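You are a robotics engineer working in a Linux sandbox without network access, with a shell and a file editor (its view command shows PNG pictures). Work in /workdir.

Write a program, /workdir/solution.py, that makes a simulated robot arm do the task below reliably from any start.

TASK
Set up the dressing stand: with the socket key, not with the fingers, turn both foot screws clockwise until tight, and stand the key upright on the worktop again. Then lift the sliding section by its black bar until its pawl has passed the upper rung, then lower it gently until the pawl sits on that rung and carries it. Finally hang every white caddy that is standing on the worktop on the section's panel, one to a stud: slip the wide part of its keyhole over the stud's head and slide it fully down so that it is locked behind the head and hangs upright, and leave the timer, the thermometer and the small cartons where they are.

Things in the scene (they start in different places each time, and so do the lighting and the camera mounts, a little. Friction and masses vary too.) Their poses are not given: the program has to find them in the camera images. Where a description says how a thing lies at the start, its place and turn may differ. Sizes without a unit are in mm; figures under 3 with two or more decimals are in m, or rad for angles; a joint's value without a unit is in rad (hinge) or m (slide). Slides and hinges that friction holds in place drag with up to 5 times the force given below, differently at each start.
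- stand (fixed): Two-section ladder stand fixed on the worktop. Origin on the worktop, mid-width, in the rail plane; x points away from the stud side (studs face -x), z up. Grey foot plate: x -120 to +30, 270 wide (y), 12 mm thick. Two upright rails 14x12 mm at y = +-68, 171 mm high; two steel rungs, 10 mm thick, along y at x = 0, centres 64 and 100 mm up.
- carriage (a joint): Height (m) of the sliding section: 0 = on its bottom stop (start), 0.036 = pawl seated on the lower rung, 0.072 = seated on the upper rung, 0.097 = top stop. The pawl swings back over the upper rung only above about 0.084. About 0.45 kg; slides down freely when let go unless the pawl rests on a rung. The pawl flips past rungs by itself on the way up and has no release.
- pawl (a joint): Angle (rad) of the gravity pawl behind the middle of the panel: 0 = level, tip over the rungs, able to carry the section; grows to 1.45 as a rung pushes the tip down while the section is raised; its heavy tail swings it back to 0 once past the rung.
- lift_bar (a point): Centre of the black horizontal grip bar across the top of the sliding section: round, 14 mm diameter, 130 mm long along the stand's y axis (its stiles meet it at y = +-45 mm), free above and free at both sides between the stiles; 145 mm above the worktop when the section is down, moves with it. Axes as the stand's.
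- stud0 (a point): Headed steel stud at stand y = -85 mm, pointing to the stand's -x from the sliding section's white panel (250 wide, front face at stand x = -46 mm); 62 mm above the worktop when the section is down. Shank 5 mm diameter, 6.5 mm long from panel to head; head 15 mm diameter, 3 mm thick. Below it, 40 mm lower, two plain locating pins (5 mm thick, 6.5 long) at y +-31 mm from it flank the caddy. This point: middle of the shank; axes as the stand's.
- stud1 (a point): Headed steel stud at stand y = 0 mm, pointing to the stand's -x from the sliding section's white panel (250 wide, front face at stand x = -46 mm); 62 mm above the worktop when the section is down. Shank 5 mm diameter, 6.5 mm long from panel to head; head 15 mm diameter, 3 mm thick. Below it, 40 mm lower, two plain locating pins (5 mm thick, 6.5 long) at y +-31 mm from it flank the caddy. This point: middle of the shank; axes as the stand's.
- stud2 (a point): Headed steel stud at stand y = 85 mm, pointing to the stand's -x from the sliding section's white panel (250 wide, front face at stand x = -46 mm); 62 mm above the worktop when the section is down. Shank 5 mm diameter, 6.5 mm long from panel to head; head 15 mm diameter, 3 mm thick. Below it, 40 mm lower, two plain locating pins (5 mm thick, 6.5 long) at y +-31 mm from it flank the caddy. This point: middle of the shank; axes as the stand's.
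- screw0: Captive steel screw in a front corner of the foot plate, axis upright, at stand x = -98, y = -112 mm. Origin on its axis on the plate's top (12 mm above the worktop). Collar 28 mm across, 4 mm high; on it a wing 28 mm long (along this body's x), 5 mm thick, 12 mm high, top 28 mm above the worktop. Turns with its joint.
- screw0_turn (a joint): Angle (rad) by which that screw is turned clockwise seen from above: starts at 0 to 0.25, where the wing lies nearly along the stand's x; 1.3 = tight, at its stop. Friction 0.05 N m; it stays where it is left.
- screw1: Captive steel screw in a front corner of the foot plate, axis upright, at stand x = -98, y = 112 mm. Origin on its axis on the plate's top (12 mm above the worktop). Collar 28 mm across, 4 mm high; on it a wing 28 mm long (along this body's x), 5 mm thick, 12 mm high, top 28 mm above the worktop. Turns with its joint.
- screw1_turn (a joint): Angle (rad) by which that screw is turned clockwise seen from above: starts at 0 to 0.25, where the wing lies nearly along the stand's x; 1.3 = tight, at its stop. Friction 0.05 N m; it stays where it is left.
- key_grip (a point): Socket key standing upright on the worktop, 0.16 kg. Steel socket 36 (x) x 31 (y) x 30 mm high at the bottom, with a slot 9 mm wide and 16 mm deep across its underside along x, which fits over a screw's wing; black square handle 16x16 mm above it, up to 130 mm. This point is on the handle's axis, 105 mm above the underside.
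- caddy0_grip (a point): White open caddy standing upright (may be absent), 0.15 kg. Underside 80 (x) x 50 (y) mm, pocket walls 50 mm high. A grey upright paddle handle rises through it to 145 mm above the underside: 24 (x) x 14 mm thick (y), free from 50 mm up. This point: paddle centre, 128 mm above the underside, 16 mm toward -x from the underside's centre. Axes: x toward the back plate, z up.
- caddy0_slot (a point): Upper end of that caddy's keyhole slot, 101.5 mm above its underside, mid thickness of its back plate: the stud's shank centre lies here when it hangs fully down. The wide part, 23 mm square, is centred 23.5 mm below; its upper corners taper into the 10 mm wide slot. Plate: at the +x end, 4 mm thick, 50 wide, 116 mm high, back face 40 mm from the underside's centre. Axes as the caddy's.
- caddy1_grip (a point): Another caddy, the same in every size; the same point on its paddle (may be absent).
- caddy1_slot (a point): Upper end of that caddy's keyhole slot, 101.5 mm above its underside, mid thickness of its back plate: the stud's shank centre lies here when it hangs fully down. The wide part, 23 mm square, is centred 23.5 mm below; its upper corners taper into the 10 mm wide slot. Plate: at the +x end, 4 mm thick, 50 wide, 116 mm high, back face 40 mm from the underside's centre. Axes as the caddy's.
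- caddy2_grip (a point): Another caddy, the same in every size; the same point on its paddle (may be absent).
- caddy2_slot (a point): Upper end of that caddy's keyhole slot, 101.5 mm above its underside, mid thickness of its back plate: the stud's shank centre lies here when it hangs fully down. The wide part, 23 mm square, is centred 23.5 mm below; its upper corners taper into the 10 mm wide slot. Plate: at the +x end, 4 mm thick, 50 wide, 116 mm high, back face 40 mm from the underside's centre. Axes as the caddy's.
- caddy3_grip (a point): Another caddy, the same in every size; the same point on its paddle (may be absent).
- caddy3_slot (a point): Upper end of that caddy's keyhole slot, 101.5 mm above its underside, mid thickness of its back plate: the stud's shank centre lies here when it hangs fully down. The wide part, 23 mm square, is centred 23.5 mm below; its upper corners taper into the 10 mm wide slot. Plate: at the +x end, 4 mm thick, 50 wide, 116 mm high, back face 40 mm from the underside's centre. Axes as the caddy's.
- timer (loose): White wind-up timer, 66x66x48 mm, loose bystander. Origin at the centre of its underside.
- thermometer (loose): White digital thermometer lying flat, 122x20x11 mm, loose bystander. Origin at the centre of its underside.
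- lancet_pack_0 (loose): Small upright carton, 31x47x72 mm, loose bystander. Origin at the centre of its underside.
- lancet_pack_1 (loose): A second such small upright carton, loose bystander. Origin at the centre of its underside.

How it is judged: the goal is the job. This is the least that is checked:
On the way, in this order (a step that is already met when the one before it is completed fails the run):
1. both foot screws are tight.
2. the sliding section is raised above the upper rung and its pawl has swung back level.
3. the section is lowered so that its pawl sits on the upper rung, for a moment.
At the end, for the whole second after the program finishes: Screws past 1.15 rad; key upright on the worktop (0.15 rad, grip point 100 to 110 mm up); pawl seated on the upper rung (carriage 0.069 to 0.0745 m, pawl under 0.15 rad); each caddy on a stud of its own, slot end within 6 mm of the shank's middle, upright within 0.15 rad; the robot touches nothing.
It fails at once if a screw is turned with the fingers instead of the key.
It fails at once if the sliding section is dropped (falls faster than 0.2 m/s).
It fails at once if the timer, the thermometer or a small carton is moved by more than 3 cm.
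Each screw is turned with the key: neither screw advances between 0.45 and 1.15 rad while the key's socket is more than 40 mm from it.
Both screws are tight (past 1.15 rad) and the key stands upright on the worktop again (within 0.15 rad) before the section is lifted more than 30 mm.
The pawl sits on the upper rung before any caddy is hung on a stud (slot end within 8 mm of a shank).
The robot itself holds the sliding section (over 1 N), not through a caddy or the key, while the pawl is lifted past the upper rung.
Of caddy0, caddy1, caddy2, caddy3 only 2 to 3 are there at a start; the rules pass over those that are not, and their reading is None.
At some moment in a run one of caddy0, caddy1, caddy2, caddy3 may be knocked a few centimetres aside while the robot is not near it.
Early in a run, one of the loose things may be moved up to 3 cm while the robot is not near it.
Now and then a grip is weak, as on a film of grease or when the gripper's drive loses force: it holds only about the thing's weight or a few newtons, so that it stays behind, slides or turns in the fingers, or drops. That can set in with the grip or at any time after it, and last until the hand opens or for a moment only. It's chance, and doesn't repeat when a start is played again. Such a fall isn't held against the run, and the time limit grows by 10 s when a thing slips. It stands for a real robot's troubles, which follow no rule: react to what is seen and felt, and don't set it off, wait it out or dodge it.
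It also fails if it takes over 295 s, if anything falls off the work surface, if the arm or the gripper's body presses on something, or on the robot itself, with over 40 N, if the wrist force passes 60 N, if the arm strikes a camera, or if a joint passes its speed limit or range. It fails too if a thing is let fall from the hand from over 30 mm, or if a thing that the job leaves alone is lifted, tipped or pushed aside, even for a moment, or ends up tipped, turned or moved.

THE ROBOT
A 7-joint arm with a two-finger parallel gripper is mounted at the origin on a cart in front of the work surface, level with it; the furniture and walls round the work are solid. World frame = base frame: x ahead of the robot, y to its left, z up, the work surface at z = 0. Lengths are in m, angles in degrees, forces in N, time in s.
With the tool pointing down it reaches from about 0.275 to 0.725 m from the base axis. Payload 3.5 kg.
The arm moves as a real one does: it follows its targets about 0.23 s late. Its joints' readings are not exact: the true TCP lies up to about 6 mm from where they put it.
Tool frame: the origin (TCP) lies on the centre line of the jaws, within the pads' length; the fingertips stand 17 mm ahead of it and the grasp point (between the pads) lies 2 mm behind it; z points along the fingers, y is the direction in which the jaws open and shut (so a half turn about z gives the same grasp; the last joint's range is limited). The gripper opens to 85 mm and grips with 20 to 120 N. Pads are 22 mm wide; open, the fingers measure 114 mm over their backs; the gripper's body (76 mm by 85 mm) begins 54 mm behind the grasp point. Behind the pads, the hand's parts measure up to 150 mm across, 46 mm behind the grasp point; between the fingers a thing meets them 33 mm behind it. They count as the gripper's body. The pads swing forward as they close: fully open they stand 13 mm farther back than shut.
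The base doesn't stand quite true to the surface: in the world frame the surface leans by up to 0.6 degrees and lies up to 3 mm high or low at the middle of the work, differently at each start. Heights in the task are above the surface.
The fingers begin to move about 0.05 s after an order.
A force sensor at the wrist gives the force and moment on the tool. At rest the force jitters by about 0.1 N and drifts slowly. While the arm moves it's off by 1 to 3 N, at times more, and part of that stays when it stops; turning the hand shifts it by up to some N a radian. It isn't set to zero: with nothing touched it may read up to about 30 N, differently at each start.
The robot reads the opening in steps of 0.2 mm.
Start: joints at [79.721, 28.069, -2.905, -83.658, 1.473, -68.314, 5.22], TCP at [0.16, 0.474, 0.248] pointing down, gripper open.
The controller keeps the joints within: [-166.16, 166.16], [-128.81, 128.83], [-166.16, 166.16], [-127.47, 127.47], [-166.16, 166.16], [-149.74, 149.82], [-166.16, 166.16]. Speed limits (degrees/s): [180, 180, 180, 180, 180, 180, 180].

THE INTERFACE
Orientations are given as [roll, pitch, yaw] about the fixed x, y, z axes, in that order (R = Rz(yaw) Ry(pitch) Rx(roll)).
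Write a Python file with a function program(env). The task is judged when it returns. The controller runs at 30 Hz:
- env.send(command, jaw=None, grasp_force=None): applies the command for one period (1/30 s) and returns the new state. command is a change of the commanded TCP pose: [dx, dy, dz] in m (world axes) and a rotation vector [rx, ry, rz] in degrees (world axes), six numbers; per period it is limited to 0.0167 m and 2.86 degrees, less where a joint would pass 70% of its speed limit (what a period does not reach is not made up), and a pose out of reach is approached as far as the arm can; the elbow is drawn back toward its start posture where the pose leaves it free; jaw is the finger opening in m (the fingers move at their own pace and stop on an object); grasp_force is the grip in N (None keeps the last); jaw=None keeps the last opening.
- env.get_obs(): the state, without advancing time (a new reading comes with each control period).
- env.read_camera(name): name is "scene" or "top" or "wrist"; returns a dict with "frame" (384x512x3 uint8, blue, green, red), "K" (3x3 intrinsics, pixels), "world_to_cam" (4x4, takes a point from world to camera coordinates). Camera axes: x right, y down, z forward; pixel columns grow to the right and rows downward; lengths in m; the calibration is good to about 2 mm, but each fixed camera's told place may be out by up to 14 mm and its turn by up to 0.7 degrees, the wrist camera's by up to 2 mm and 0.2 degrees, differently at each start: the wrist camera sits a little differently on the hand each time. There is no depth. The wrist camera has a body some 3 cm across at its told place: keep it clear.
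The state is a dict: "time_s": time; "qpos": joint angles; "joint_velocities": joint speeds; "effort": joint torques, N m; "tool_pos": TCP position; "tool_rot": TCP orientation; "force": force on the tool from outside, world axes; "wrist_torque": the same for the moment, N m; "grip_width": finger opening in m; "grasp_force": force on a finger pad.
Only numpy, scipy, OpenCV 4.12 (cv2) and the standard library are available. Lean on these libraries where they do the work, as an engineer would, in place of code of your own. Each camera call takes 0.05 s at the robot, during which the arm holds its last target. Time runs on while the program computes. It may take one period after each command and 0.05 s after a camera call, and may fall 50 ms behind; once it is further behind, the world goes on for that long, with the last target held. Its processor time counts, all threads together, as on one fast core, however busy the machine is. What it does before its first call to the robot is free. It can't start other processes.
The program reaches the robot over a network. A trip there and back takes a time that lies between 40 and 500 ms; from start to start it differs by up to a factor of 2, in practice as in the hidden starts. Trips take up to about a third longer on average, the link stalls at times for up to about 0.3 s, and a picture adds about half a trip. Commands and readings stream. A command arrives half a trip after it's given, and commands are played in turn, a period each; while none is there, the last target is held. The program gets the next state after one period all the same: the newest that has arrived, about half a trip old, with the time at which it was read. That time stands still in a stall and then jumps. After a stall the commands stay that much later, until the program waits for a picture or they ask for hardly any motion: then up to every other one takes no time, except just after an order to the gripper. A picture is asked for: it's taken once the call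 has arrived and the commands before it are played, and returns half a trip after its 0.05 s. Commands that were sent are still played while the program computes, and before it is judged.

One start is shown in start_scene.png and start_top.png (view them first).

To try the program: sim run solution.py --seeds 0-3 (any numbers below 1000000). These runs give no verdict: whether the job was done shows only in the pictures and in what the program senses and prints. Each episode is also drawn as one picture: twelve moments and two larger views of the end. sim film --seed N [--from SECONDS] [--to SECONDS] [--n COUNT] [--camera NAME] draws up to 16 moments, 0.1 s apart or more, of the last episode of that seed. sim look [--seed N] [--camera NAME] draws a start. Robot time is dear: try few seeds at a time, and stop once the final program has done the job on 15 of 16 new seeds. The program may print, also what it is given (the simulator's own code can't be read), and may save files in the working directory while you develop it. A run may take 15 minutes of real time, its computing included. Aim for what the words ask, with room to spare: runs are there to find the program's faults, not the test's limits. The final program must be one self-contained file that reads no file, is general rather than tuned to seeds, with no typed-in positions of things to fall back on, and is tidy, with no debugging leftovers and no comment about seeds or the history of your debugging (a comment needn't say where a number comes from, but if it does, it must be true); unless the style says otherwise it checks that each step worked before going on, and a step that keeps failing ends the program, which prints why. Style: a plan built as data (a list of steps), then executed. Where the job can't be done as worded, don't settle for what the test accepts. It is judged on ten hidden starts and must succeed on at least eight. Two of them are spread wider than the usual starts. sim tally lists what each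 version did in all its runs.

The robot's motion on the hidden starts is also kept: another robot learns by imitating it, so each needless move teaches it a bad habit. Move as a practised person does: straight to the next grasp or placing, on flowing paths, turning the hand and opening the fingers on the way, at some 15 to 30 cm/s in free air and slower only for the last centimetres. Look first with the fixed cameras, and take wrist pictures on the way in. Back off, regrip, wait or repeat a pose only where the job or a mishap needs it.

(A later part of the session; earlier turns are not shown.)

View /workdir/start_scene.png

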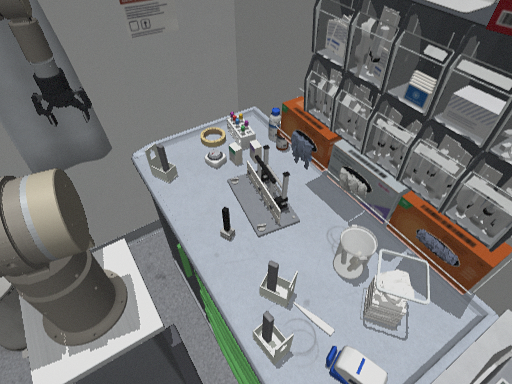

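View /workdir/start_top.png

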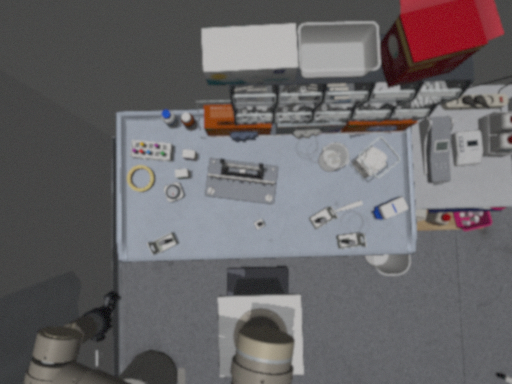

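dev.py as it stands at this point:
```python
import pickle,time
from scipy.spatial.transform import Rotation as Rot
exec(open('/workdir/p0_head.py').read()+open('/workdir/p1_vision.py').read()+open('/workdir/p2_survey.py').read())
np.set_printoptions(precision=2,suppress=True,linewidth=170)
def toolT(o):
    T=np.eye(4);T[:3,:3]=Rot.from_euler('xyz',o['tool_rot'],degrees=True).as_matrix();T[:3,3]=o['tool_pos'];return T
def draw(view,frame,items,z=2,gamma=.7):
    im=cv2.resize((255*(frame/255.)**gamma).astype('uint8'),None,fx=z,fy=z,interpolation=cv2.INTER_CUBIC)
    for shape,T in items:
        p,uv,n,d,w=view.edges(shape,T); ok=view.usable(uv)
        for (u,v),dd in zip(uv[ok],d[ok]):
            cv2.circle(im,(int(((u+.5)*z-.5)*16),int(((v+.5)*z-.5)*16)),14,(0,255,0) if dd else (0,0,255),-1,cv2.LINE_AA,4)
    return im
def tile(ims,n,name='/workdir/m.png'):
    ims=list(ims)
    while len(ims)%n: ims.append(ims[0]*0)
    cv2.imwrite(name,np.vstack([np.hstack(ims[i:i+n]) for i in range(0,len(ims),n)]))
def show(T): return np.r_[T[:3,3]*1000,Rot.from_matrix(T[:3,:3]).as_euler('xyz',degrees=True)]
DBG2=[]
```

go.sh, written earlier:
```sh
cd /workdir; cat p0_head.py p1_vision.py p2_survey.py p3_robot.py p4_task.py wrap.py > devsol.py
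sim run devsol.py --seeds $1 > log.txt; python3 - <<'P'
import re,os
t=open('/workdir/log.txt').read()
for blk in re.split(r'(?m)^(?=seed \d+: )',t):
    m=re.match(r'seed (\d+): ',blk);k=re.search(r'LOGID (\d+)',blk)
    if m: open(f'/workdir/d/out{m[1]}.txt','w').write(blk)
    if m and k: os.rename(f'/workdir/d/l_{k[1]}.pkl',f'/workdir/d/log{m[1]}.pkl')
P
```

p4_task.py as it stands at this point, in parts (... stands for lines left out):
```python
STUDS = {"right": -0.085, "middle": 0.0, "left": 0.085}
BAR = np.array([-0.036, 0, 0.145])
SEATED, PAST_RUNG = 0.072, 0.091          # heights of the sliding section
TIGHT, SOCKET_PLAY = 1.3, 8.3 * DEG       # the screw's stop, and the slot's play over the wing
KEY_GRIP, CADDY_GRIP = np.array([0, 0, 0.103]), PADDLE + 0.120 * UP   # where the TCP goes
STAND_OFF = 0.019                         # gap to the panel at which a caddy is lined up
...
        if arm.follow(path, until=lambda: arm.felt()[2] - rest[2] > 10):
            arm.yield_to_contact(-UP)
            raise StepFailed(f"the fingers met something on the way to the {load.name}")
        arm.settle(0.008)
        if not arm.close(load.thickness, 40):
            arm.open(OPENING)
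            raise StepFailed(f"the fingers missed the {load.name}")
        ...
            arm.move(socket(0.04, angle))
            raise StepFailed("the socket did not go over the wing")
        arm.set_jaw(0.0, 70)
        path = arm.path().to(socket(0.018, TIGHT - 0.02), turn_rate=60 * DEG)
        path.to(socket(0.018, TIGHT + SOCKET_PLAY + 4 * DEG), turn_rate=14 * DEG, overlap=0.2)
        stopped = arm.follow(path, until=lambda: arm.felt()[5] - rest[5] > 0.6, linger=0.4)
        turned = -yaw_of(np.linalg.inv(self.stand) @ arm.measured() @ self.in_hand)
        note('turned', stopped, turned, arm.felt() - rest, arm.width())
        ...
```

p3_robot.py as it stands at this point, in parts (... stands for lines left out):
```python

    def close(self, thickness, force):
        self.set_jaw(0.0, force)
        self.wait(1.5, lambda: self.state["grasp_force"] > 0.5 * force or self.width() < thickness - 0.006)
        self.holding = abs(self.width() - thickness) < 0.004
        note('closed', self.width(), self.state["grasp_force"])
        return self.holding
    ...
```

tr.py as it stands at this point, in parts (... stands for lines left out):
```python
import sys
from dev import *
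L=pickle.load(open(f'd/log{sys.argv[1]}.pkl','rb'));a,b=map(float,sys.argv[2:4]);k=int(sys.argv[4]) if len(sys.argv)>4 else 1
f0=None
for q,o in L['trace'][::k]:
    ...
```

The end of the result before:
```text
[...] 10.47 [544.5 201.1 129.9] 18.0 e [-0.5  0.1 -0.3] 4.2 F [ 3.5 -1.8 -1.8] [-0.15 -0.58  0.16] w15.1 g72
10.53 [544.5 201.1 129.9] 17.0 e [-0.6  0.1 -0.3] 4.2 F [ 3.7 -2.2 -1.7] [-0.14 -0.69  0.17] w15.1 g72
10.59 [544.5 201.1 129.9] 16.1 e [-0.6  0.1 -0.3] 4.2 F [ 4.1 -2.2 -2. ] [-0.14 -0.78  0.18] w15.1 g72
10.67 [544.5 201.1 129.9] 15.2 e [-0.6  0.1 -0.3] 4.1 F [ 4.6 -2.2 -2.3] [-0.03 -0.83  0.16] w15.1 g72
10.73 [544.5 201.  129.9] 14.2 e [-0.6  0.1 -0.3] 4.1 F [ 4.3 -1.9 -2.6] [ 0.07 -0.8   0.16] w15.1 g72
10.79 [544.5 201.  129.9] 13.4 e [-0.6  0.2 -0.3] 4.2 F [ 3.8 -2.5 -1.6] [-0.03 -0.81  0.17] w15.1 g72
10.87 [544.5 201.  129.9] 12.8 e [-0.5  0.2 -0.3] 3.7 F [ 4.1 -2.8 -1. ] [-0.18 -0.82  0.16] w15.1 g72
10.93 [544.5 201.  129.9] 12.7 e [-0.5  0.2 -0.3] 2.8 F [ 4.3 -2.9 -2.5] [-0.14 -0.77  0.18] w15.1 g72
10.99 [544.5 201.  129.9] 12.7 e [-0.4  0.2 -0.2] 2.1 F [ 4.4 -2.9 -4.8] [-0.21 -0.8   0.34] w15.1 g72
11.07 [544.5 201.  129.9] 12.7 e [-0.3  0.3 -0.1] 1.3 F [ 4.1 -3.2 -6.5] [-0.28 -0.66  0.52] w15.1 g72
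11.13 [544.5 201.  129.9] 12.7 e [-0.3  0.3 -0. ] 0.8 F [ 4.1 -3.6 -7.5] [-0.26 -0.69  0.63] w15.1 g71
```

```bash
cd /workdir; python3 - <<'E'
s=open('p4_task.py').read()
s=s.replace("1.3, 8.3 * DEG","1.3, 10 * DEG")
s=s.replace("arm.settle(0.008)\n        if not arm.close(load.thickness, 40)","arm.settle(0.005)\n        if not arm.close(load.thickness, 40)")
s=s.replace("socket(0.018, TIGHT - 0.02), turn_rate=60","socket(0.018, TIGHT + 0.06), turn_rate=60").replace("SOCKET_PLAY + 4 * DEG","SOCKET_PLAY + 3 * DEG")
s=s.replace("arm.felt()[5] - rest[5] > 0.6","arm.felt()[5] - rest[5] > 0.4")
open('p4_task.py','w').write(s)
s=open('p3_robot.py').read()
s=s.replace("""        self.wait(1.5, lambda: self.state["grasp_force"] > 0.5 * force or self.width() < thickness - 0.006)
""","""        self.follow(self.path().to(shifted(self.q, 0.001 * UP)), linger=1.5,   # the pads swing forward
                    until=lambda: self.state["grasp_force"] > 0.5 * force or self.width() < thickness - 0.006)
""")
open('p3_robot.py','w').write(s)
E
bash go.sh 0; cat log.txt
```

```text
seed 0: ran (59.42 s, 0.59 s of it while the program computed)
  peaks (forces smoothed over 0.04 s; joint_speed as a share of its limit): {'wrist_N': 29.74, 'joint_speed': 0.54}
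  printed:
        [0.0] mount [-0.767 -0.86   0.325] 0.965
        [0.0] survey [660. 109.   0.   0.   0.  10.] [467.  94.   0.   0.   0. 135.] [436.5 271.9   0.    0.    0.  166. ] [406.8 410.2   0.    0.    0.  -80. ] [ 478.8 -339.8    0.     0.     0.   -80. ]
       0.9 s  take the key
        [3.1] stand [663.  105.5   4.1   0.1  -0.3   9.2] 0.656
        [3.1] key [472.8  96.8   4.3   0.    0.  134.1] 0.447 [0.447 0.291] [0.568 0.352]
        [4.7] closed 0.015 41.864
        [5.1] load [  -0.7    0.  -103.7   -0.3    0.   -90. ] 0.414 0.61 was [   0.    0. -103.    0.    0.  -90.]
        [5.1] key2 [0.349 0.24 ] [0.61  0.399]
       5.2 s  tighten the left screw
        [5.1] carry 0.0 0.968
        [6.5] load [  -1.    -0.2 -104.7   -0.3   -0.   -90. ] 0.43 0.667 was [  -0.7    0.  -103.7   -0.3    0.   -90. ]
        [6.5] stand [659.4 107.1   6.    0.1  -0.2   9.6] 0.718
        [6.5] wing left 0.17 0.371 [ 0.  -0.2  0.   0.  -0.  -9.4] 0.638
        [7.5] load [  -1.1   -0.3 -106.    -0.1   -0.   -90. ] 0.489 0.71 was [  -1.    -0.2 -104.7   -0.3   -0.   -90. ]
        [7.5] stand [659.1 106.8   5.9   0.2  -0.2   9.5] 0.694
        [7.5] rel [-0.2 -0.6 18.5  0.2 -0.1  0.1]
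        [10.8] turned 1.0 1.487 [ 9.599 -3.765  1.3   -0.359 -0.879  0.434] 0.015
      11.4 s  tighten the right screw
        [11.4] carry 0.0 1.239
        [12.9] load [  -0.9    0.1 -104.5   -0.4   -0.   -90. ] 0.398 0.621 was [  -1.1   -0.3 -106.    -0.1   -0.   -90. ]
        [12.9] stand [659.4 105.7   5.8   0.3  -0.    9.6] 0.746
        [12.9] wing right 0.17 0.378 [ 0.1 -0.2  0.  -0.  -0.  -9.8] 0.511
        [14.1] load [  -1.1   -0.2 -105.3   -0.4   -0.   -90. ] 0.437 0.653 was [  -0.9    0.1 -104.5   -0.4   -0.   -90. ]
        [14.1] stand [659.5 106.    5.9   0.3  -0.    9.6] 0.744
        [14.1] rel [-0.3 -1.  19.  -0.  -0.  -0.1]
        [17.4] turned 1.0 1.49 [ 9.502 -5.945 -1.267 -0.905 -0.785  0.45 ] 0.015
      18.0 s  stand the key on the worktop
        [18.0] spot [442.8  36.8   4.3   0.1   0.3 -66.6] [-0.225 -0.032 -0.001]
        [18.0] carry 0.0 0.921
        [20.2] touch 1.0 [442.7  36.9   2.6   0.1   0.3 -66.7]
      20.4 s  seat the section on the upper rung
        [22.6] stand [659.1 106.3   5.5   0.3  -0.3   9.5] 0.739
        [22.6] wing right -0.1 0.0 [0.  0.  0.  0.  0.  5.7] 0.0
        [22.6] wing left 1.28 0.455 [ -0.4   0.1   0.1   0.   -0.  -74.9] 0.844
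        [24.0] closed 0.013 37.018
        [24.0] bar closed [ 1.609 -0.147  1.255  0.056 -0.433 -0.01 ]
        [25.7] bar top [ 5.705 -0.088 -6.164 -0.033 -1.175  0.001]
        [26.9] seated 1.0 0.073 [ 0.369  0.62   1.997  0.135 -0.104 -0.005]
      27.4 s  hang a caddy on the middle stud
        [28.8] caddy [437.8 267.6   5.9  -0.3   0.1 167.9] 0.666 guess [439.5 268.4   4.1   0.    0.  166. ]
        [30.9] closed 0.013 41.996
        [31.3] load [  15.5   -0.1 -120.2   -0.     0.     0.1] 0.518 0.825 was [  16.    0. -120.    0.    0.    0.]
        [31.3] carry 0.0 2.557
        [34.5] load [  15.3   -0.1 -120.1   -0.     0.1    0.1] 0.575 0.864 was [  15.5   -0.1 -120.2   -0.     0.     0.1]
        [34.5] stand [661.3 105.9   6.1   0.5  -0.5   9.6] 0.758
        [35.6] in 0.0 [ 0.024 -0.383 -0.149 -0.024  0.02   0.009] [-2.378 -0.486  0.348]
        [36.8] down 1.0 [-1.407 -0.123  4.452  0.041  0.025  0.02 ] [-1.268 -0.431 -0.136]
        [37.0] hung [-85.2  -0.6  30.4  -0.1   0.3  -0.4] 0.481
      37.2 s  hang a caddy on the left stud
        [39.4] caddy [407.8 400.9   6.9   0.4   0.4 -80.8] 0.632 guess [409.8 406.7   4.1   0.    0.  -80. ]
        [40.9] closed 0.013 42.78
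        [41.3] load [  14.8    0.1 -120.5    0.     0.6    0.1] 0.477 0.795 was [  16.    0. -120.    0.    0.    0.]
        [41.3] carry 0.0 1.682
        [43.7] load [  14.6    0.2 -120.3    0.     0.7    0.1] 0.52 0.881 was [  14.8    0.1 -120.5    0.     0.6    0.1]
        [43.7] stand [661.  106.6   7.2   0.6  -0.5   9.5] 0.728
        [44.8] in 0.0 [-0.153  0.355 -0.161  0.049 -0.004  0.002] [-2.376 -0.427  0.076]
        [46.3] down 1.0 [-1.028  0.202  4.239  0.08  -0.034  0.012] [-0.935 -0.227 -2.231]
        [46.7] hung [-82.6  83.   29.   -1.   -0.   -0.3] 0.591
      46.9 s  hang a caddy on the right stud
        [49.5] caddy [ 415.3 -332.3    2.2    0.2    0.1  -84.3] 0.595 guess [ 481.8 -343.3    4.1    0.     0.   -80. ]
        [51.4] closed 0.014 40.079
        [51.7] load [  16.2    0.2 -118.8    0.    -0.1    0. ] 0.508 0.779 was [  16.    0. -120.    0.    0.    0.]
        [51.7] carry 0.0 1.784
        [54.3] load [  16.1    0.2 -119.     0.    -0.     0.1] 0.562 0.881 was [  16.2    0.2 -118.8    0.    -0.1    0. ]
        [54.3] stand [661.3 105.5   7.8   0.6  -0.6   9.5] 0.581
        [55.3] in 0.0 [ 0.223  0.243 -0.256  0.033 -0.01  -0.006] [-2.418 -0.378  0.079]
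        [56.7] down 1.0 [-1.191  0.606  5.024  0.152 -0.002  0.019] [-1.132 -0.318 -2.07 ]
        [56.9] hung [-89.7 -86.3  29.3  -0.4   0.1   0. ] 0.689
      57.1 s  withdraw
    Done.
    LOGID 361196
seed 0 drawn, picture: /workdir/pics/film_20_0.png
1 run
```

View /workdir/pics/film_20_0.png

```bash
cd /workdir; cat > ov.py <<'E'
import sys
from dev import *
L=pickle.load(open(f'd/log{sys.argv[1]}.pkl','rb'));ids=list(map(int,sys.argv[2:]))
S=dict(key=KEY[1], caddy=CADDY[1], wing=WING, pads=PADS, s0=STAND[0][1], s36=STAND[36][1], s72=STAND[72][1])
print([(i,p[0],round(p[3]['time_s'],1)) for i,p in enumerate(L['pics'])])
ims=[];z=2 if 0<len(ids)<=4 else 1
for i in ids or range(3,len(L['pics'])):
    n,c,k,o=L['pics'][i];v=View(c);items={}
    for j,name,cam,T0,(T,q),clear in L['fits']:
        if j==i and name in S: v.camera=cam; items.setdefault(name,[]).append((S[name],T))
    im=draw(v,c['frame'],[x for l in items.values() for x in l] if z==2 else [],z)
    cv2.putText(im,f"{i} {o['time_s']:.1f}",(5,20),0,.6,(0,255,255),2);ims.append(im)
tile(ims[:20],2 if z==2 else 4)
E
python3 ov.py 0 5 7 10 20;  python3 tr.py 0 19 27.6 3; python3 tr.py 0 44.5 47.5 2
```

View /workdir/m.png

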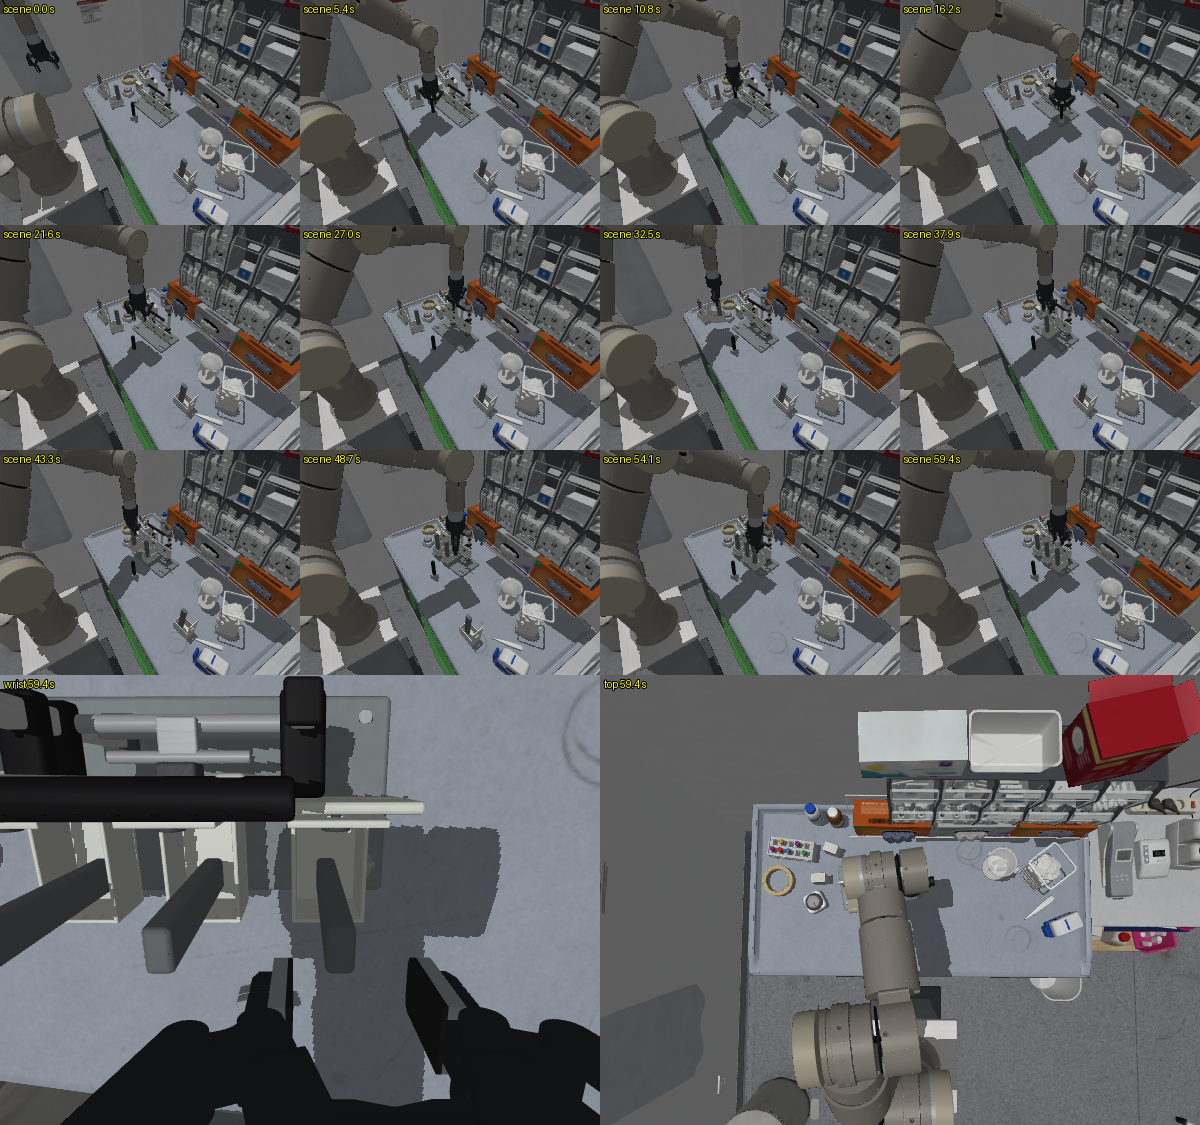

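```text
[(0, 'wrist', 0.1), (1, 'scene', 0.3), (2, 'top', 0.5), (3, 'wrist', 3.2), (4, 'wrist', 5.2), (5, 'wrist', 6.7), (6, 'wrist', 7.7), (7, 'wrist', 13.1), (8, 'wrist', 14.2), (9, 'wrist', 22.7), (10, 'wrist', 25.9), (11, 'wrist', 29.1), (12, 'wrist', 31.6), (13, 'wrist', 34.7), (14, 'wrist', 37.2), (15, 'wrist', 39.5), (16, 'wrist', 41.5), (17, 'wrist', 43.8), (18, 'wrist', 46.9), (19, 'wrist', 49.7), (20, 'wrist', 52.0), (21, 'wrist', 54.4), (22, 'wrist', 57.1)]
19.08 [443.2  36.6 117.7] 23.3 e [ 6.4 -5.8 11.6] 0.2 F [0. 0. 0.] [0. 0. 0.] w15.1 g72
19.19 [443.2  36.6 117.7] 23.3 e [ 3.1 -2.2  5.7] 0.1 F [ 0.3 -0.3  0.5] [-0.05 -0.02 -0.  ] w15.1 g72
19.29 [443.2  36.6 117.1] 23.3 e [ 1.7 -1.4  3.6] -0.0 F [ 0.6 -0.9  0.4] [-0.09 -0.05  0.  ] w15.1 g72
19.39 [443.2  36.6 114.1] 23.3 e [ 0.9 -1.   5.3] -0.1 F [ 0.7 -0.8  0.5] [-0.09 -0.03  0.02] w15.1 g72
19.49 [443.2  36.6 111.8] 23.3 e [ 0.5 -0.8  6.9] -0.1 F [ 1.  -0.9  0.8] [-0.08 -0.05  0.02] w15.1 g72
19.58 [443.2  36.6 110.6] 23.3 e [ 0.3 -0.9  6.6] -0.1 F [ 1.3 -0.6  0.9] [-0.07 -0.06 -0.  ] w15.1 g72
19.69 [443.2  36.6 109.4] 23.3 e [-0.3 -1.2  5.1] -0.2 F [ 0.8 -0.9  0.7] [-0.09 -0.05 -0.  ] w15.1 g72
19.79 [443.2  36.6 108.2] 23.3 e [-0.5 -0.8  4.4] -0.1 F [ 0.7 -0.8  0.7] [-0.1  -0.06  0.02] w15.1 g72
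19.88 [443.2  36.6 107. ] 23.3 e [-0.4 -0.1  4.2] -0.1 F [ 0.7 -0.8  0.7] [-0.07 -0.06  0.01] w15.1 g72
19.99 [443.2  36.6 105.8] 23.3 e [-0.4  0.3  4. ] -0.0 F [ 1.  -0.6  1. ] [-0.07 -0.07  0.01] w15.1 g72
20.08 [443.2  36.6 104.6] 23.3 e [-0.4  0.2  4. ] -0.0 F [ 0.8 -0.6  0.7] [-0.09 -0.06  0.01] w15.1 g72
20.19 [443.2  36.6 107.9] 23.3 e [-0. -0. -0.] -0.1 F [-0.8  1.  16.5] [ 0.4   0.61 -0.01] w15.1 g74
20.28 [443.2  36.6 107.9] 23.3 e [ 0.4 -0.  -0.1] -0.1 F [-3.5  2.3 31.9] [ 0.66  1.52 -0.03] w15.1 g76
20.39 [443.2  36.6 107.9] 23.3 e [-0.5 -0.2 -1.9] -0.1 F [-0.1 -0.8  1.3] [-0.08  0.04 -0.  ] w24.7 g0
20.49 [443.2  36.6 109.9] 23.3 e [-0.   0.  -3.2] -0.0 F [ 1.4 -0.6  2.8] [-0.06 -0.12  0.02] w39.7 g0
20.59 [443.2  36.6 121.5] 23.3 e [ -1.1  -0.2 -14.8] -0.1 F [ 1.6 -0.9  2.5] [-0.09 -0.09 -0.  ] w42.0 g0
20.69 [443.2  36.6 144.7] 23.3 e [ -2.   -0.1 -37.3] -0.1 F [ 1.4 -0.8  1.6] [-0.1  -0.07  0.02] w42.0 g0
20.78 [443.2  36.6 172.5] 23.3 e [ -3.    0.2 -60.6] -0.1 F [ 0.1 -0.9  1. ] [-0.07 -0.04  0.01] w42.0 g0
20.89 [443.3  36.6 196.2] 23.4 e [ -2.2   0.1 -69. ] -0.2 F [ 1.2 -1.4  1.1] [-0.09 -0.07  0.01] w42.0 g0
20.98 [446.6  37.7 208.6] 24.8 e [ -4.9  -1.  -61.7] -1.6 F [ 0.8 -1.7  1.6] [-0.1  -0.06  0.01] w42.0 g0
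21.09 [457.4  41.5 210.8] 29.3 e [-14.5  -4.5 -37.8] -6.1 F [ 1.5 -0.9  2.5] [-0.1  -0.05  0.  ] w42.0 g0
21.19 [474.5  47.4 210.8] 36.6 e [-29.7 -10.4 -17.9] -12.6 F [ 0.9 -1.1  3.7] [-0.11 -0.01  0.02] w42.0 g0
21.29 [493.   53.8 210.8] 44.4 e [-43.  -15.3  -6.5] -17.9 F [-0.2 -0.2  2.8] [-0.1  -0.01 -0.01] w42.0 g0
21.39 [511.6  60.1 210.8] 52.2 e [-50.7 -17.4  -1.1] -20.9 F [-0.7  0.1  2.5] [-0.09 -0.03 -0.01] w42.0 g0
21.48 [530.1  66.5 210.8] 60.0 e [-55.4 -18.9   0.9] -22.9 F [-0.7  0.1  2.3] [-0.03 -0.06 -0.  ] w42.0 g0
21.59 [548.6  72.9 210.8] 67.8 e [-55.5 -18.9   1.5] -22.9 F [-1.1  1.3  2. ] [ 0.   -0.09 -0.02] w42.0 g0
21.69 [567.1  79.3 210.8] 75.6 e [-56.2 -19.1   1.6] -23.2 F [-2.1  1.6  2.6] [ 0.05 -0.1  -0.02] w42.0 g0
21.79 [585.6  85.7 210.8] 83.4 e [-56.5 -19.2   1.6] -23.3 F [-2.3  2.5  2.7] [ 0.09 -0.13 -0.05] w42.0 g0
21.89 [603.7  92.  210.8] 91.0 e [-56.3 -19.2   1.5] -23.1 F [-2.9  1.3  2.2] [ 0.12 -0.11 -0.04] w42.0 g0
21.99 [617.4  96.7 210.8] 96.8 e [-51.5 -17.5   1.3] -21.1 F [-3.9  1.9  2.8] [ 0.17 -0.12 -0.04] w42.0 g0
22.09 [623.4  98.7 210.8] 99.3 e [-39.1 -13.1   1.1] -15.9 F [-4.4  1.8  2.7] [ 0.2  -0.12 -0.03] w42.0 g0
22.19 [624.   99.  210.8] 99.6 e [-23.3  -7.5   0.6] -9.5 F [-4.7  2.9  1.8] [ 0.26 -0.13 -0.03] w42.0 g0
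22.29 [624.   99.  210.8] 99.6 e [-11.8  -3.5  -0. ] -4.8 F [-5.2  2.5  2.3] [ 0.28 -0.15 -0.04] w42.0 g0
22.38 [624.   99.  210.8] 99.6 e [-6.2 -1.9 -0.2] -2.4 F [-5.7  2.5  2.1] [ 0.29 -0.12 -0.03] w42.0 g0
22.49 [624.   99.  210.8] 99.6 e [-3.3 -1.3  0.1] -1.0 F [-6.4  2.2  2.2] [ 0.28 -0.08 -0.02] w42.0 g0
22.76 [624.   99.  210.8] 99.6 e [-0.6 -0.8  0.7] -0.1 F [-6.4  1.9  2.3] [ 0.27 -0.06 -0.02] w42.0 g0
22.86 [624.  99. 207.] 99.6 e [-0.5 -0.7  4.3] -0.1 F [-6.1  2.   2.1] [ 0.27 -0.08 -0.01] w42.0 g0
22.96 [623.8  99.1 195. ] 99.5 e [-0.3 -0.5 16.2] -0.0 F [-6.4  2.1  2.3] [ 0.29 -0.07 -0.03] w42.0 g0
23.06 [623.6  99.3 179.1] 99.5 e [-0.1 -0.6 31. ] -0.0 F [-7.1  1.5  2.9] [ 0.27 -0.03 -0.03] w42.0 g0
23.16 [623.4  99.4 163.1] 99.5 e [ 2.  -0.4 41.9] -0.1 F [-6.3  2.3  3.5] [ 0.27 -0.1  -0.04] w42.0 g0
23.26 [623.2  99.5 150.2] 99.5 e [ 0.9 -0.4 41.9] -0.0 F [-6.7  2.   2.9] [ 0.28 -0.05 -0.02] w42.0 g0
23.36 [623.1  99.6 145.5] 99.5 e [ 0.1 -0.3 31.6] -0.0 F [-6.2  2.2  2.3] [ 0.27 -0.06 -0.04] w42.0 g0
23.45 [623.1  99.6 145.4] 99.5 e [-0.4 -0.2 18.6] -0.0 F [-6.6  2.   2.2] [ 0.27 -0.07 -0.02] w42.0 g0
23.55 [623.1  99.6 145.4] 99.5 e [-1.1 -0.2  7.7] -0.0 F [-6.   2.1  1.6] [ 0.26 -0.06 -0.03] w42.0 g0
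23.65 [623.1  99.6 145.4] 99.5 e [-0.9 -0.1  3.2] -0.0 F [-6.6  1.6  1.9] [ 0.28 -0.06 -0.02] w42.0 g0
23.76 [623.1  99.6 145.9] 99.5 e [-0.2 -0.1  1.6] -0.1 F [-6.2  1.9  2.5] [ 0.27 -0.08 -0.02] w42.0 g0
23.86 [623.1  99.6 146.4] 99.5 e [-0.3 -0.1  0.4] -0.1 F [-6.2  1.9  2.2] [ 0.27 -0.07 -0.02] w32.4 g0
23.96 [623.1  99.6 146.4] 99.5 e [-0.9 -0.2 -0.3] -0.0 F [-6.   2.   2.1] [ 0.28 -0.05 -0.02] w17.4 g0
24.06 [623.1  99.6 147.4] 99.5 e [-0.4 -0.1 -1.2] -0.0 F [-2.3  2.1  3.1] [ 0.32 -0.85 -0.03] w12.4 g53
24.16 [623.1  99.5 155.5] 99.5 e [-0.3 -0.  -9.4] -0.1 F [-3.7  1.7 -0.4] [ 0.23 -0.55 -0.02] w12.4 g53
24.26 [623.1  99.4 165.5] 99.5 e [ -0.3   0.  -19.2] -0.1 F [-0.2  1.5 -5.2] [ 0.2  -1.22 -0.05] w12.4 g53
24.35 [623.   99.4 175.5] 99.5 e [ -0.3   0.1 -27.2] -0.1 F [ 1.8  1.6 -5. ] [ 0.21 -1.68 -0.05] w12.4 g53
24.46 [623.   99.3 185.5] 99.5 e [ -0.3   0.1 -30.6] -0.1 F [ 1.   1.8 -5.6] [ 0.28 -1.63 -0.03] w12.4 g52
24.56 [623.   99.3 195.5] 99.5 e [ -0.3   0.1 -31.5] -0.1 F [ 0.6  3.3 -4.8] [ 0.52 -1.45 -0.03] w12.4 g53
24.66 [622.9  99.2 205.5] 99.5 e [ -0.3   0.1 -31.9] -0.1 F [ 0.3  5.6 -5.6] [ 0.88 -1.41 -0.01] w12.4 g52
24.76 [622.9  99.1 215.5] 99.5 e [ -0.3   0.1 -32. ] -0.1 F [-0.3  5.  -5.8] [ 0.88 -1.36 -0.02] w12.4 g52
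24.86 [622.8  99.1 225.5] 99.5 e [ -0.3   0.1 -32. ] -0.1 F [ 0.5  4.3 -5.4] [ 0.7  -1.38 -0.02] w12.4 g52
24.96 [622.8  99.  234.6] 99.5 e [ -0.3   0.1 -31. ] -0.1 F [ 0.3  3.6 -5.4] [ 0.54 -1.42 -0.04] w12.4 g52
25.06 [622.8  99.  236.4] 99.5 e [ -0.3   0.1 -22.9] -0.1 F [ 1.2  1.8 -5.8] [ 0.27 -1.53 -0.03] w12.4 g52
25.16 [622.8  99.  236.4] 99.5 e [ -0.4   0.  -13.2] -0.1 F [-0.2  0.9 -4.6] [ 0.19 -1.32 -0.02] w12.4 g53
25.26 [622.8  99.  236.4] 99.5 e [-0.4 -0.  -6.4] -0.1 F [-1.2  1.  -3.9] [ 0.19 -1.05 -0.02] w12.4 g53
25.36 [622.8  99.  236.4] 99.5 e [-0.4 -0.  -3.7] -0.1 F [-0.9  2.6 -4.3] [ 0.4  -1.17 -0.04] w12.4 g53
25.46 [622.8  99.  236.4] 99.5 e [-0.4 -0.  -2.8] -0.1 F [-0.4  2.1 -4.5] [ 0.3  -1.29 -0.03] w12.4 g53
25.55 [622.8  99.  236.4] 99.5 e [-0.4 -0.  -2.4] -0.0 F [-0.4  1.1 -4.4] [ 0.15 -1.26 -0.03] w12.4 g53
25.66 [622.8  99.  236.4] 99.5 e [-0.4 -0.  -2. ] -0.1 F [-0.4  1.9 -4.5] [ 0.22 -1.23 -0.02] w12.4 g53
25.93 [622.8  99.  235.9] 99.5 e [-0.4 -0.  -0.8] -0.1 F [-0.8  1.7 -4.2] [ 0.26 -1.15 -0.04] w12.4 g53
26.02 [622.8  99.  231.8] 99.5 e [-0.4 -0.1  3.4] -0.1 F [-0.9  1.8 -4.2] [ 0.24 -1.16 -0.03] w12.4 g53
26.12 [622.8  99.1 226.8] 99.5 e [-0.4 -0.1  8.5] -0.1 F [-0.1  1.9 -4.3] [ 0.27 -1.27 -0.03] w12.4 g53
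26.22 [622.9  99.1 222.2] 99.5 e [-0.4 -0.1 13. ] -0.1 F [-4.9  1.7 -3. ] [ 0.21 -0.35 -0.01] w12.4 g53
26.32 [622.9  99.1 220.3] 99.5 e [-0.4 -0.1 11.3] -0.1 F [-5.3  1.5 -3.2] [ 0.2  -0.29 -0.03] w12.4 g53
26.43 [622.9  99.1 219.1] 99.5 e [-0.4 -0.1  7.5] -0.1 F [-3.3  1.4 -3.7] [ 0.23 -0.67 -0.03] w12.4 g53
26.52 [622.9  99.1 217.9] 99.5 e [-0.4 -0.1  5.2] -0.1 F [-2.6  2.2 -3.9] [ 0.26 -0.81 -0.04] w12.4 g53
26.62 [622.9  99.1 216.7] 99.5 e [-0.4 -0.1  4.6] -0.1 F [-3.1  1.9 -3.7] [ 0.26 -0.74 -0.03] w12.4 g53
26.72 [622.9  99.1 215.5] 99.5 e [-0.4 -0.1  4.4] -0.1 F [-3.1  1.9 -3.7] [ 0.26 -0.71 -0.02] w12.4 g53
26.82 [622.9  99.1 214.3] 99.5 e [-0.4 -0.1  4.1] -0.1 F [-3.1  1.7 -3.7] [ 0.27 -0.72 -0.02] w12.4 g53
26.92 [622.9  99.1 213.1] 99.5 e [-0.4 -0.1  5. ] -0.1 F [-6.3  2.3  5.2] [ 0.37 -0.05 -0.02] w12.4 g54
26.92 [622.9  99.1 218.1] 99.5 e [-0.4 -0.1  0. ] -0.1 F [-6.3  2.3  5.2] [ 0.37 -0.05 -0.02] w12.4 g54
26.92 [622.9  99.1 218.1] 99.5 e [-0.4 -0.1  0. ] -0.1 F [-6.3  2.3  5.2] [ 0.37 -0.05 -0.02] w12.4 g54
27.23 [622.9  99.1 218.1] 99.5 e [-0.3 -0.1 -0.4] -0.1 F [-14.1   4.   25.8] [ 0.69  1.5  -0.02] w12.4 g56
27.32 [622.9  99.1 218.1] 99.5 e [ 0.  -0.1 -0.9] -0.0 F [-2.5  2.6  3. ] [ 0.3  -0.36 -0.03] w16.1 g0
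27.43 [622.9  99.1 219. ] 99.5 e [-1.1 -0.5 -3.7] -0.1 F [-5.8  2.   2.2] [ 0.26 -0.11 -0.02] w30.7 g0
27.52 [622.9  99.1 229.9] 99.5 e [ -1.2  -0.3 -13.4] -0.0 F [-6.   2.4  2.8] [ 0.29 -0.08 -0.04] w41.8 g0
44.53 [544.2 171.2 183.3] 9.4 e [-8.1 -1.  -0.1] -0.0 F [0. 0. 0.] [0. 0. 0.] w13.4 g43
44.60 [544.2 171.2 183.3] 9.4 e [-6.6 -0.7 -0.1] -0.0 F [-0.2 -0.3  0.1] [-0.01  0.02  0.01] w13.4 g43
44.67 [544.2 171.2 183.3] 9.4 e [-4.9 -0.4  0. ] -0.0 F [-0.1 -0.2  0.1] [ 0.02 -0.   -0.  ] w13.4 g43
44.73 [544.2 171.2 183.3] 9.4 e [-3.3 -0.2  0.1] -0.0 F [-0.3 -0.2 -0.4] [0.   0.   0.01] w13.4 g43
44.80 [544.2 171.2 183.3] 9.4 e [-2.  -0.2  0.1] -0.1 F [-0.2 -0.1 -0.2] [ 0.01 -0.01 -0.01] w13.4 g43
44.87 [544.2 171.2 183.2] 9.4 e [-1.2 -0.5  0.1] -0.1 F [-0.2 -0.2 -0.3] [-0.   -0.01  0.01] w13.4 g43
44.92 [544.2 171.2 182.1] 9.4 e [-0.8 -1.   1.3] -0.1 F [-0.1 -0.2 -0.2] [-0.03  0.01 -0.01] w13.4 g43
45.00 [544.2 171.2 179.6] 9.4 e [-0.6 -1.   3.9] -0.1 F [ 0.  -0.2 -0.1] [-0.02 -0.01 -0.01] w13.4 g43
45.07 [544.2 171.3 176.9] 9.4 e [-0.6 -0.7  6.6] -0.1 F [-0.1 -0.2 -0.1] [ 0.    0.01 -0.01] w13.4 g43
45.13 [544.2 171.3 174.3] 9.4 e [-0.6 -0.5  9.3] -0.1 F [-0.3 -0.4 -0.1] [-0.01  0.02 -0.  ] w13.4 g43
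45.20 [544.2 171.3 171.6] 9.4 e [-0.6 -0.5 11.9] -0.1 F [-0.  -0.4 -0. ] [-0.01 -0.01  0.  ] w13.4 g43
45.27 [544.3 171.4 168.9] 9.4 e [-1.  -0.6 13.9] -0.1 F [-0.6 -0.2  0.1] [-0.03  0.03  0.  ] w13.4 g43
45.33 [544.3 171.4 166.3] 9.4 e [-0.6 -0.5 15.4] -0.1 F [-0.3 -0.1 -0.1] [-0.    0.02 -0.01] w13.4 g43
45.40 [544.3 171.4 163.8] 9.4 e [ 0.3  0.  16. ] -0.1 F [-0.6 -0.2  0.7] [-0.05  0.23  0.02] w13.4 g43
45.47 [544.3 171.4 162.2] 9.4 e [ 0.3  0.1 15.1] -0.1 F [-0.7 -0.4  0.1] [-0.03  0.11  0.01] w13.4 g43
45.52 [544.3 171.4 161.4] 9.4 e [ 0.1  0.  13.5] -0.1 F [-0.2 -0.3 -0.1] [-0.  0.  0.] w13.4 g43
45.60 [544.3 171.4 160.6] 9.4 e [-0.2 -0.1 11.1] -0.1 F [-0.3 -0.2 -0.2] [-0.    0.01  0.01] w13.4 g43
45.67 [544.3 171.5 159.8] 9.4 e [-0.3 -0.1  9.2] -0.1 F [-0.5 -0.  -0.2] [-0.01  0.   -0.01] w13.4 g43
45.73 [544.3 171.5 159. ] 9.4 e [-0.4 -0.1  7.5] -0.1 F [-0.2  0.1  0.1] [-0.   -0.01 -0.  ] w13.4 g43
45.79 [544.4 171.5 158.2] 9.4 e [-0.5 -0.2  6.5] -0.1 F [-0.4 -0.2  0. ] [-0.01 -0.01  0.  ] w13.4 g43
45.87 [544.4 171.5 157.4] 9.4 e [-0.5 -0.2  5.7] -0.1 F [-0.2 -0.2 -0.2] [-0.  0.  0.] w13.4 g43
45.92 [544.4 171.5 156.6] 9.4 e [-0.5 -0.2  5.6] -0.1 F [-0.3  0.  -0.1] [-0.   -0.01 -0.  ] w13.4 g43
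45.99 [544.4 171.5 156. ] 9.4 e [-0.4 -0.1  5.4] -0.1 F [-0.2 -0.1 -0.1] [-0.01  0.   -0.  ] w13.4 g43
46.07 [544.4 171.5 155.8] 9.4 e [-0.4 -0.1  4.6] -0.1 F [-0.2 -0.1 -0.1] [ 0.    0.01 -0.  ] w13.4 g43
46.13 [544.4 171.5 155.8] 9.4 e [-0.4 -0.1  3.7] -0.1 F [-0.3 -0.1  0.2] [-0.01  0.   -0.  ] w13.4 g43
46.20 [544.4 171.5 155.8] 9.4 e [-0.4 -0.1  2.8] -0.1 F [-0.1 -0.4 -0. ] [-0.01  0.01  0.  ] w13.4 g43
46.26 [544.4 171.5 155.8] 9.4 e [-0.4 -0.1  2.1] -0.1 F [-0.6 -0.3  1.3] [ 0.02  0.   -0.  ] w13.4 g43
46.33 [544.4 171.5 155.8] 9.4 e [-0.2 -0.1  1.8] -0.1 F [-1.1 -0.1  4.5] [ 0.05 -0.05  0.  ] w13.4 g43
46.40 [544.4 171.5 157.5] 9.4 e [-0.1 -0.2 -0.3] -0.1 F [-1.9  0.   8.1] [ 0.1  -0.07  0.03] w13.4 g44
46.46 [544.4 171.5 157.5] 9.4 e [-0.1 -0.2 -0.4] -0.1 F [-1.9  0.1  9.3] [ 0.13 -0.15  0.04] w13.4 g44
46.52 [544.4 171.5 157.5] 9.4 e [-0.1 -0.2 -0.5] -0.0 F [-1.7  0.2 10.4] [ 0.18 -0.24  0.03] w13.4 g44
46.60 [544.4 171.5 157.5] 9.4 e [-0.1 -0.2 -0.6] -0.1 F [1.1 0.1 4.9] [ 0.16 -0.14  0.  ] w14.1 g6
46.66 [544.4 171.5 157.5] 9.4 e [-1.3 -0.4 -1.7] -0.1 F [-0.8 -0.1  0.9] [-0.02  0.01  0.  ] w21.9 g0
47.00 [544.4 171.5 158.1] 9.4 e [-0.5 -0.2 -0.4] -0.1 F [-0.2 -0.   1.4] [-0.01 -0.02 -0.01] w42.0 g0
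47.07 [544.4 171.5 162. ] 9.4 e [-0.5 -0.2 -4.3] -0.1 F [-0.2 -0.1  1.4] [-0.01 -0.03 -0.01] w42.0 g0
47.12 [544.4 171.5 171.3] 9.4 e [ -0.6  -0.2 -13.6] -0.1 F [-0.3  0.   1.3] [ 0.   -0.03  0.01] w42.0 g0
47.20 [544.4 171.5 185.9] 9.4 e [ -0.7  -0.2 -28. ] -0.1 F [-0.2 -0.1  1.1] [-0.01 -0.04  0.  ] w42.0 g0
47.27 [544.4 171.5 203.9] 9.4 e [ -1.2  -0.4 -45.4] -0.1 F [-0.1  0.   0.8] [ 0.   -0.05  0.  ] w42.0 g0
47.33 [544.4 171.5 222.4] 9.4 e [ -2.2  -0.8 -60.9] -0.1 F [ 0.  -0.1 -0.3] [-0.01 -0.02  0.  ] w42.0 g0
47.39 [544.4 171.5 239. ] 9.4 e [ -2.2  -1.1 -70.1] -0.1 F [-0.2  0.1  0. ] [-0.   -0.03 -0.01] w42.0 g0
47.47 [544.2 170.4 250.9] 9.2 e [ -1.4   0.1 -67.5] 0.1 F [-0.4 -0.3  0.4] [-0.   -0.04 -0.  ] w42.0 g0
```

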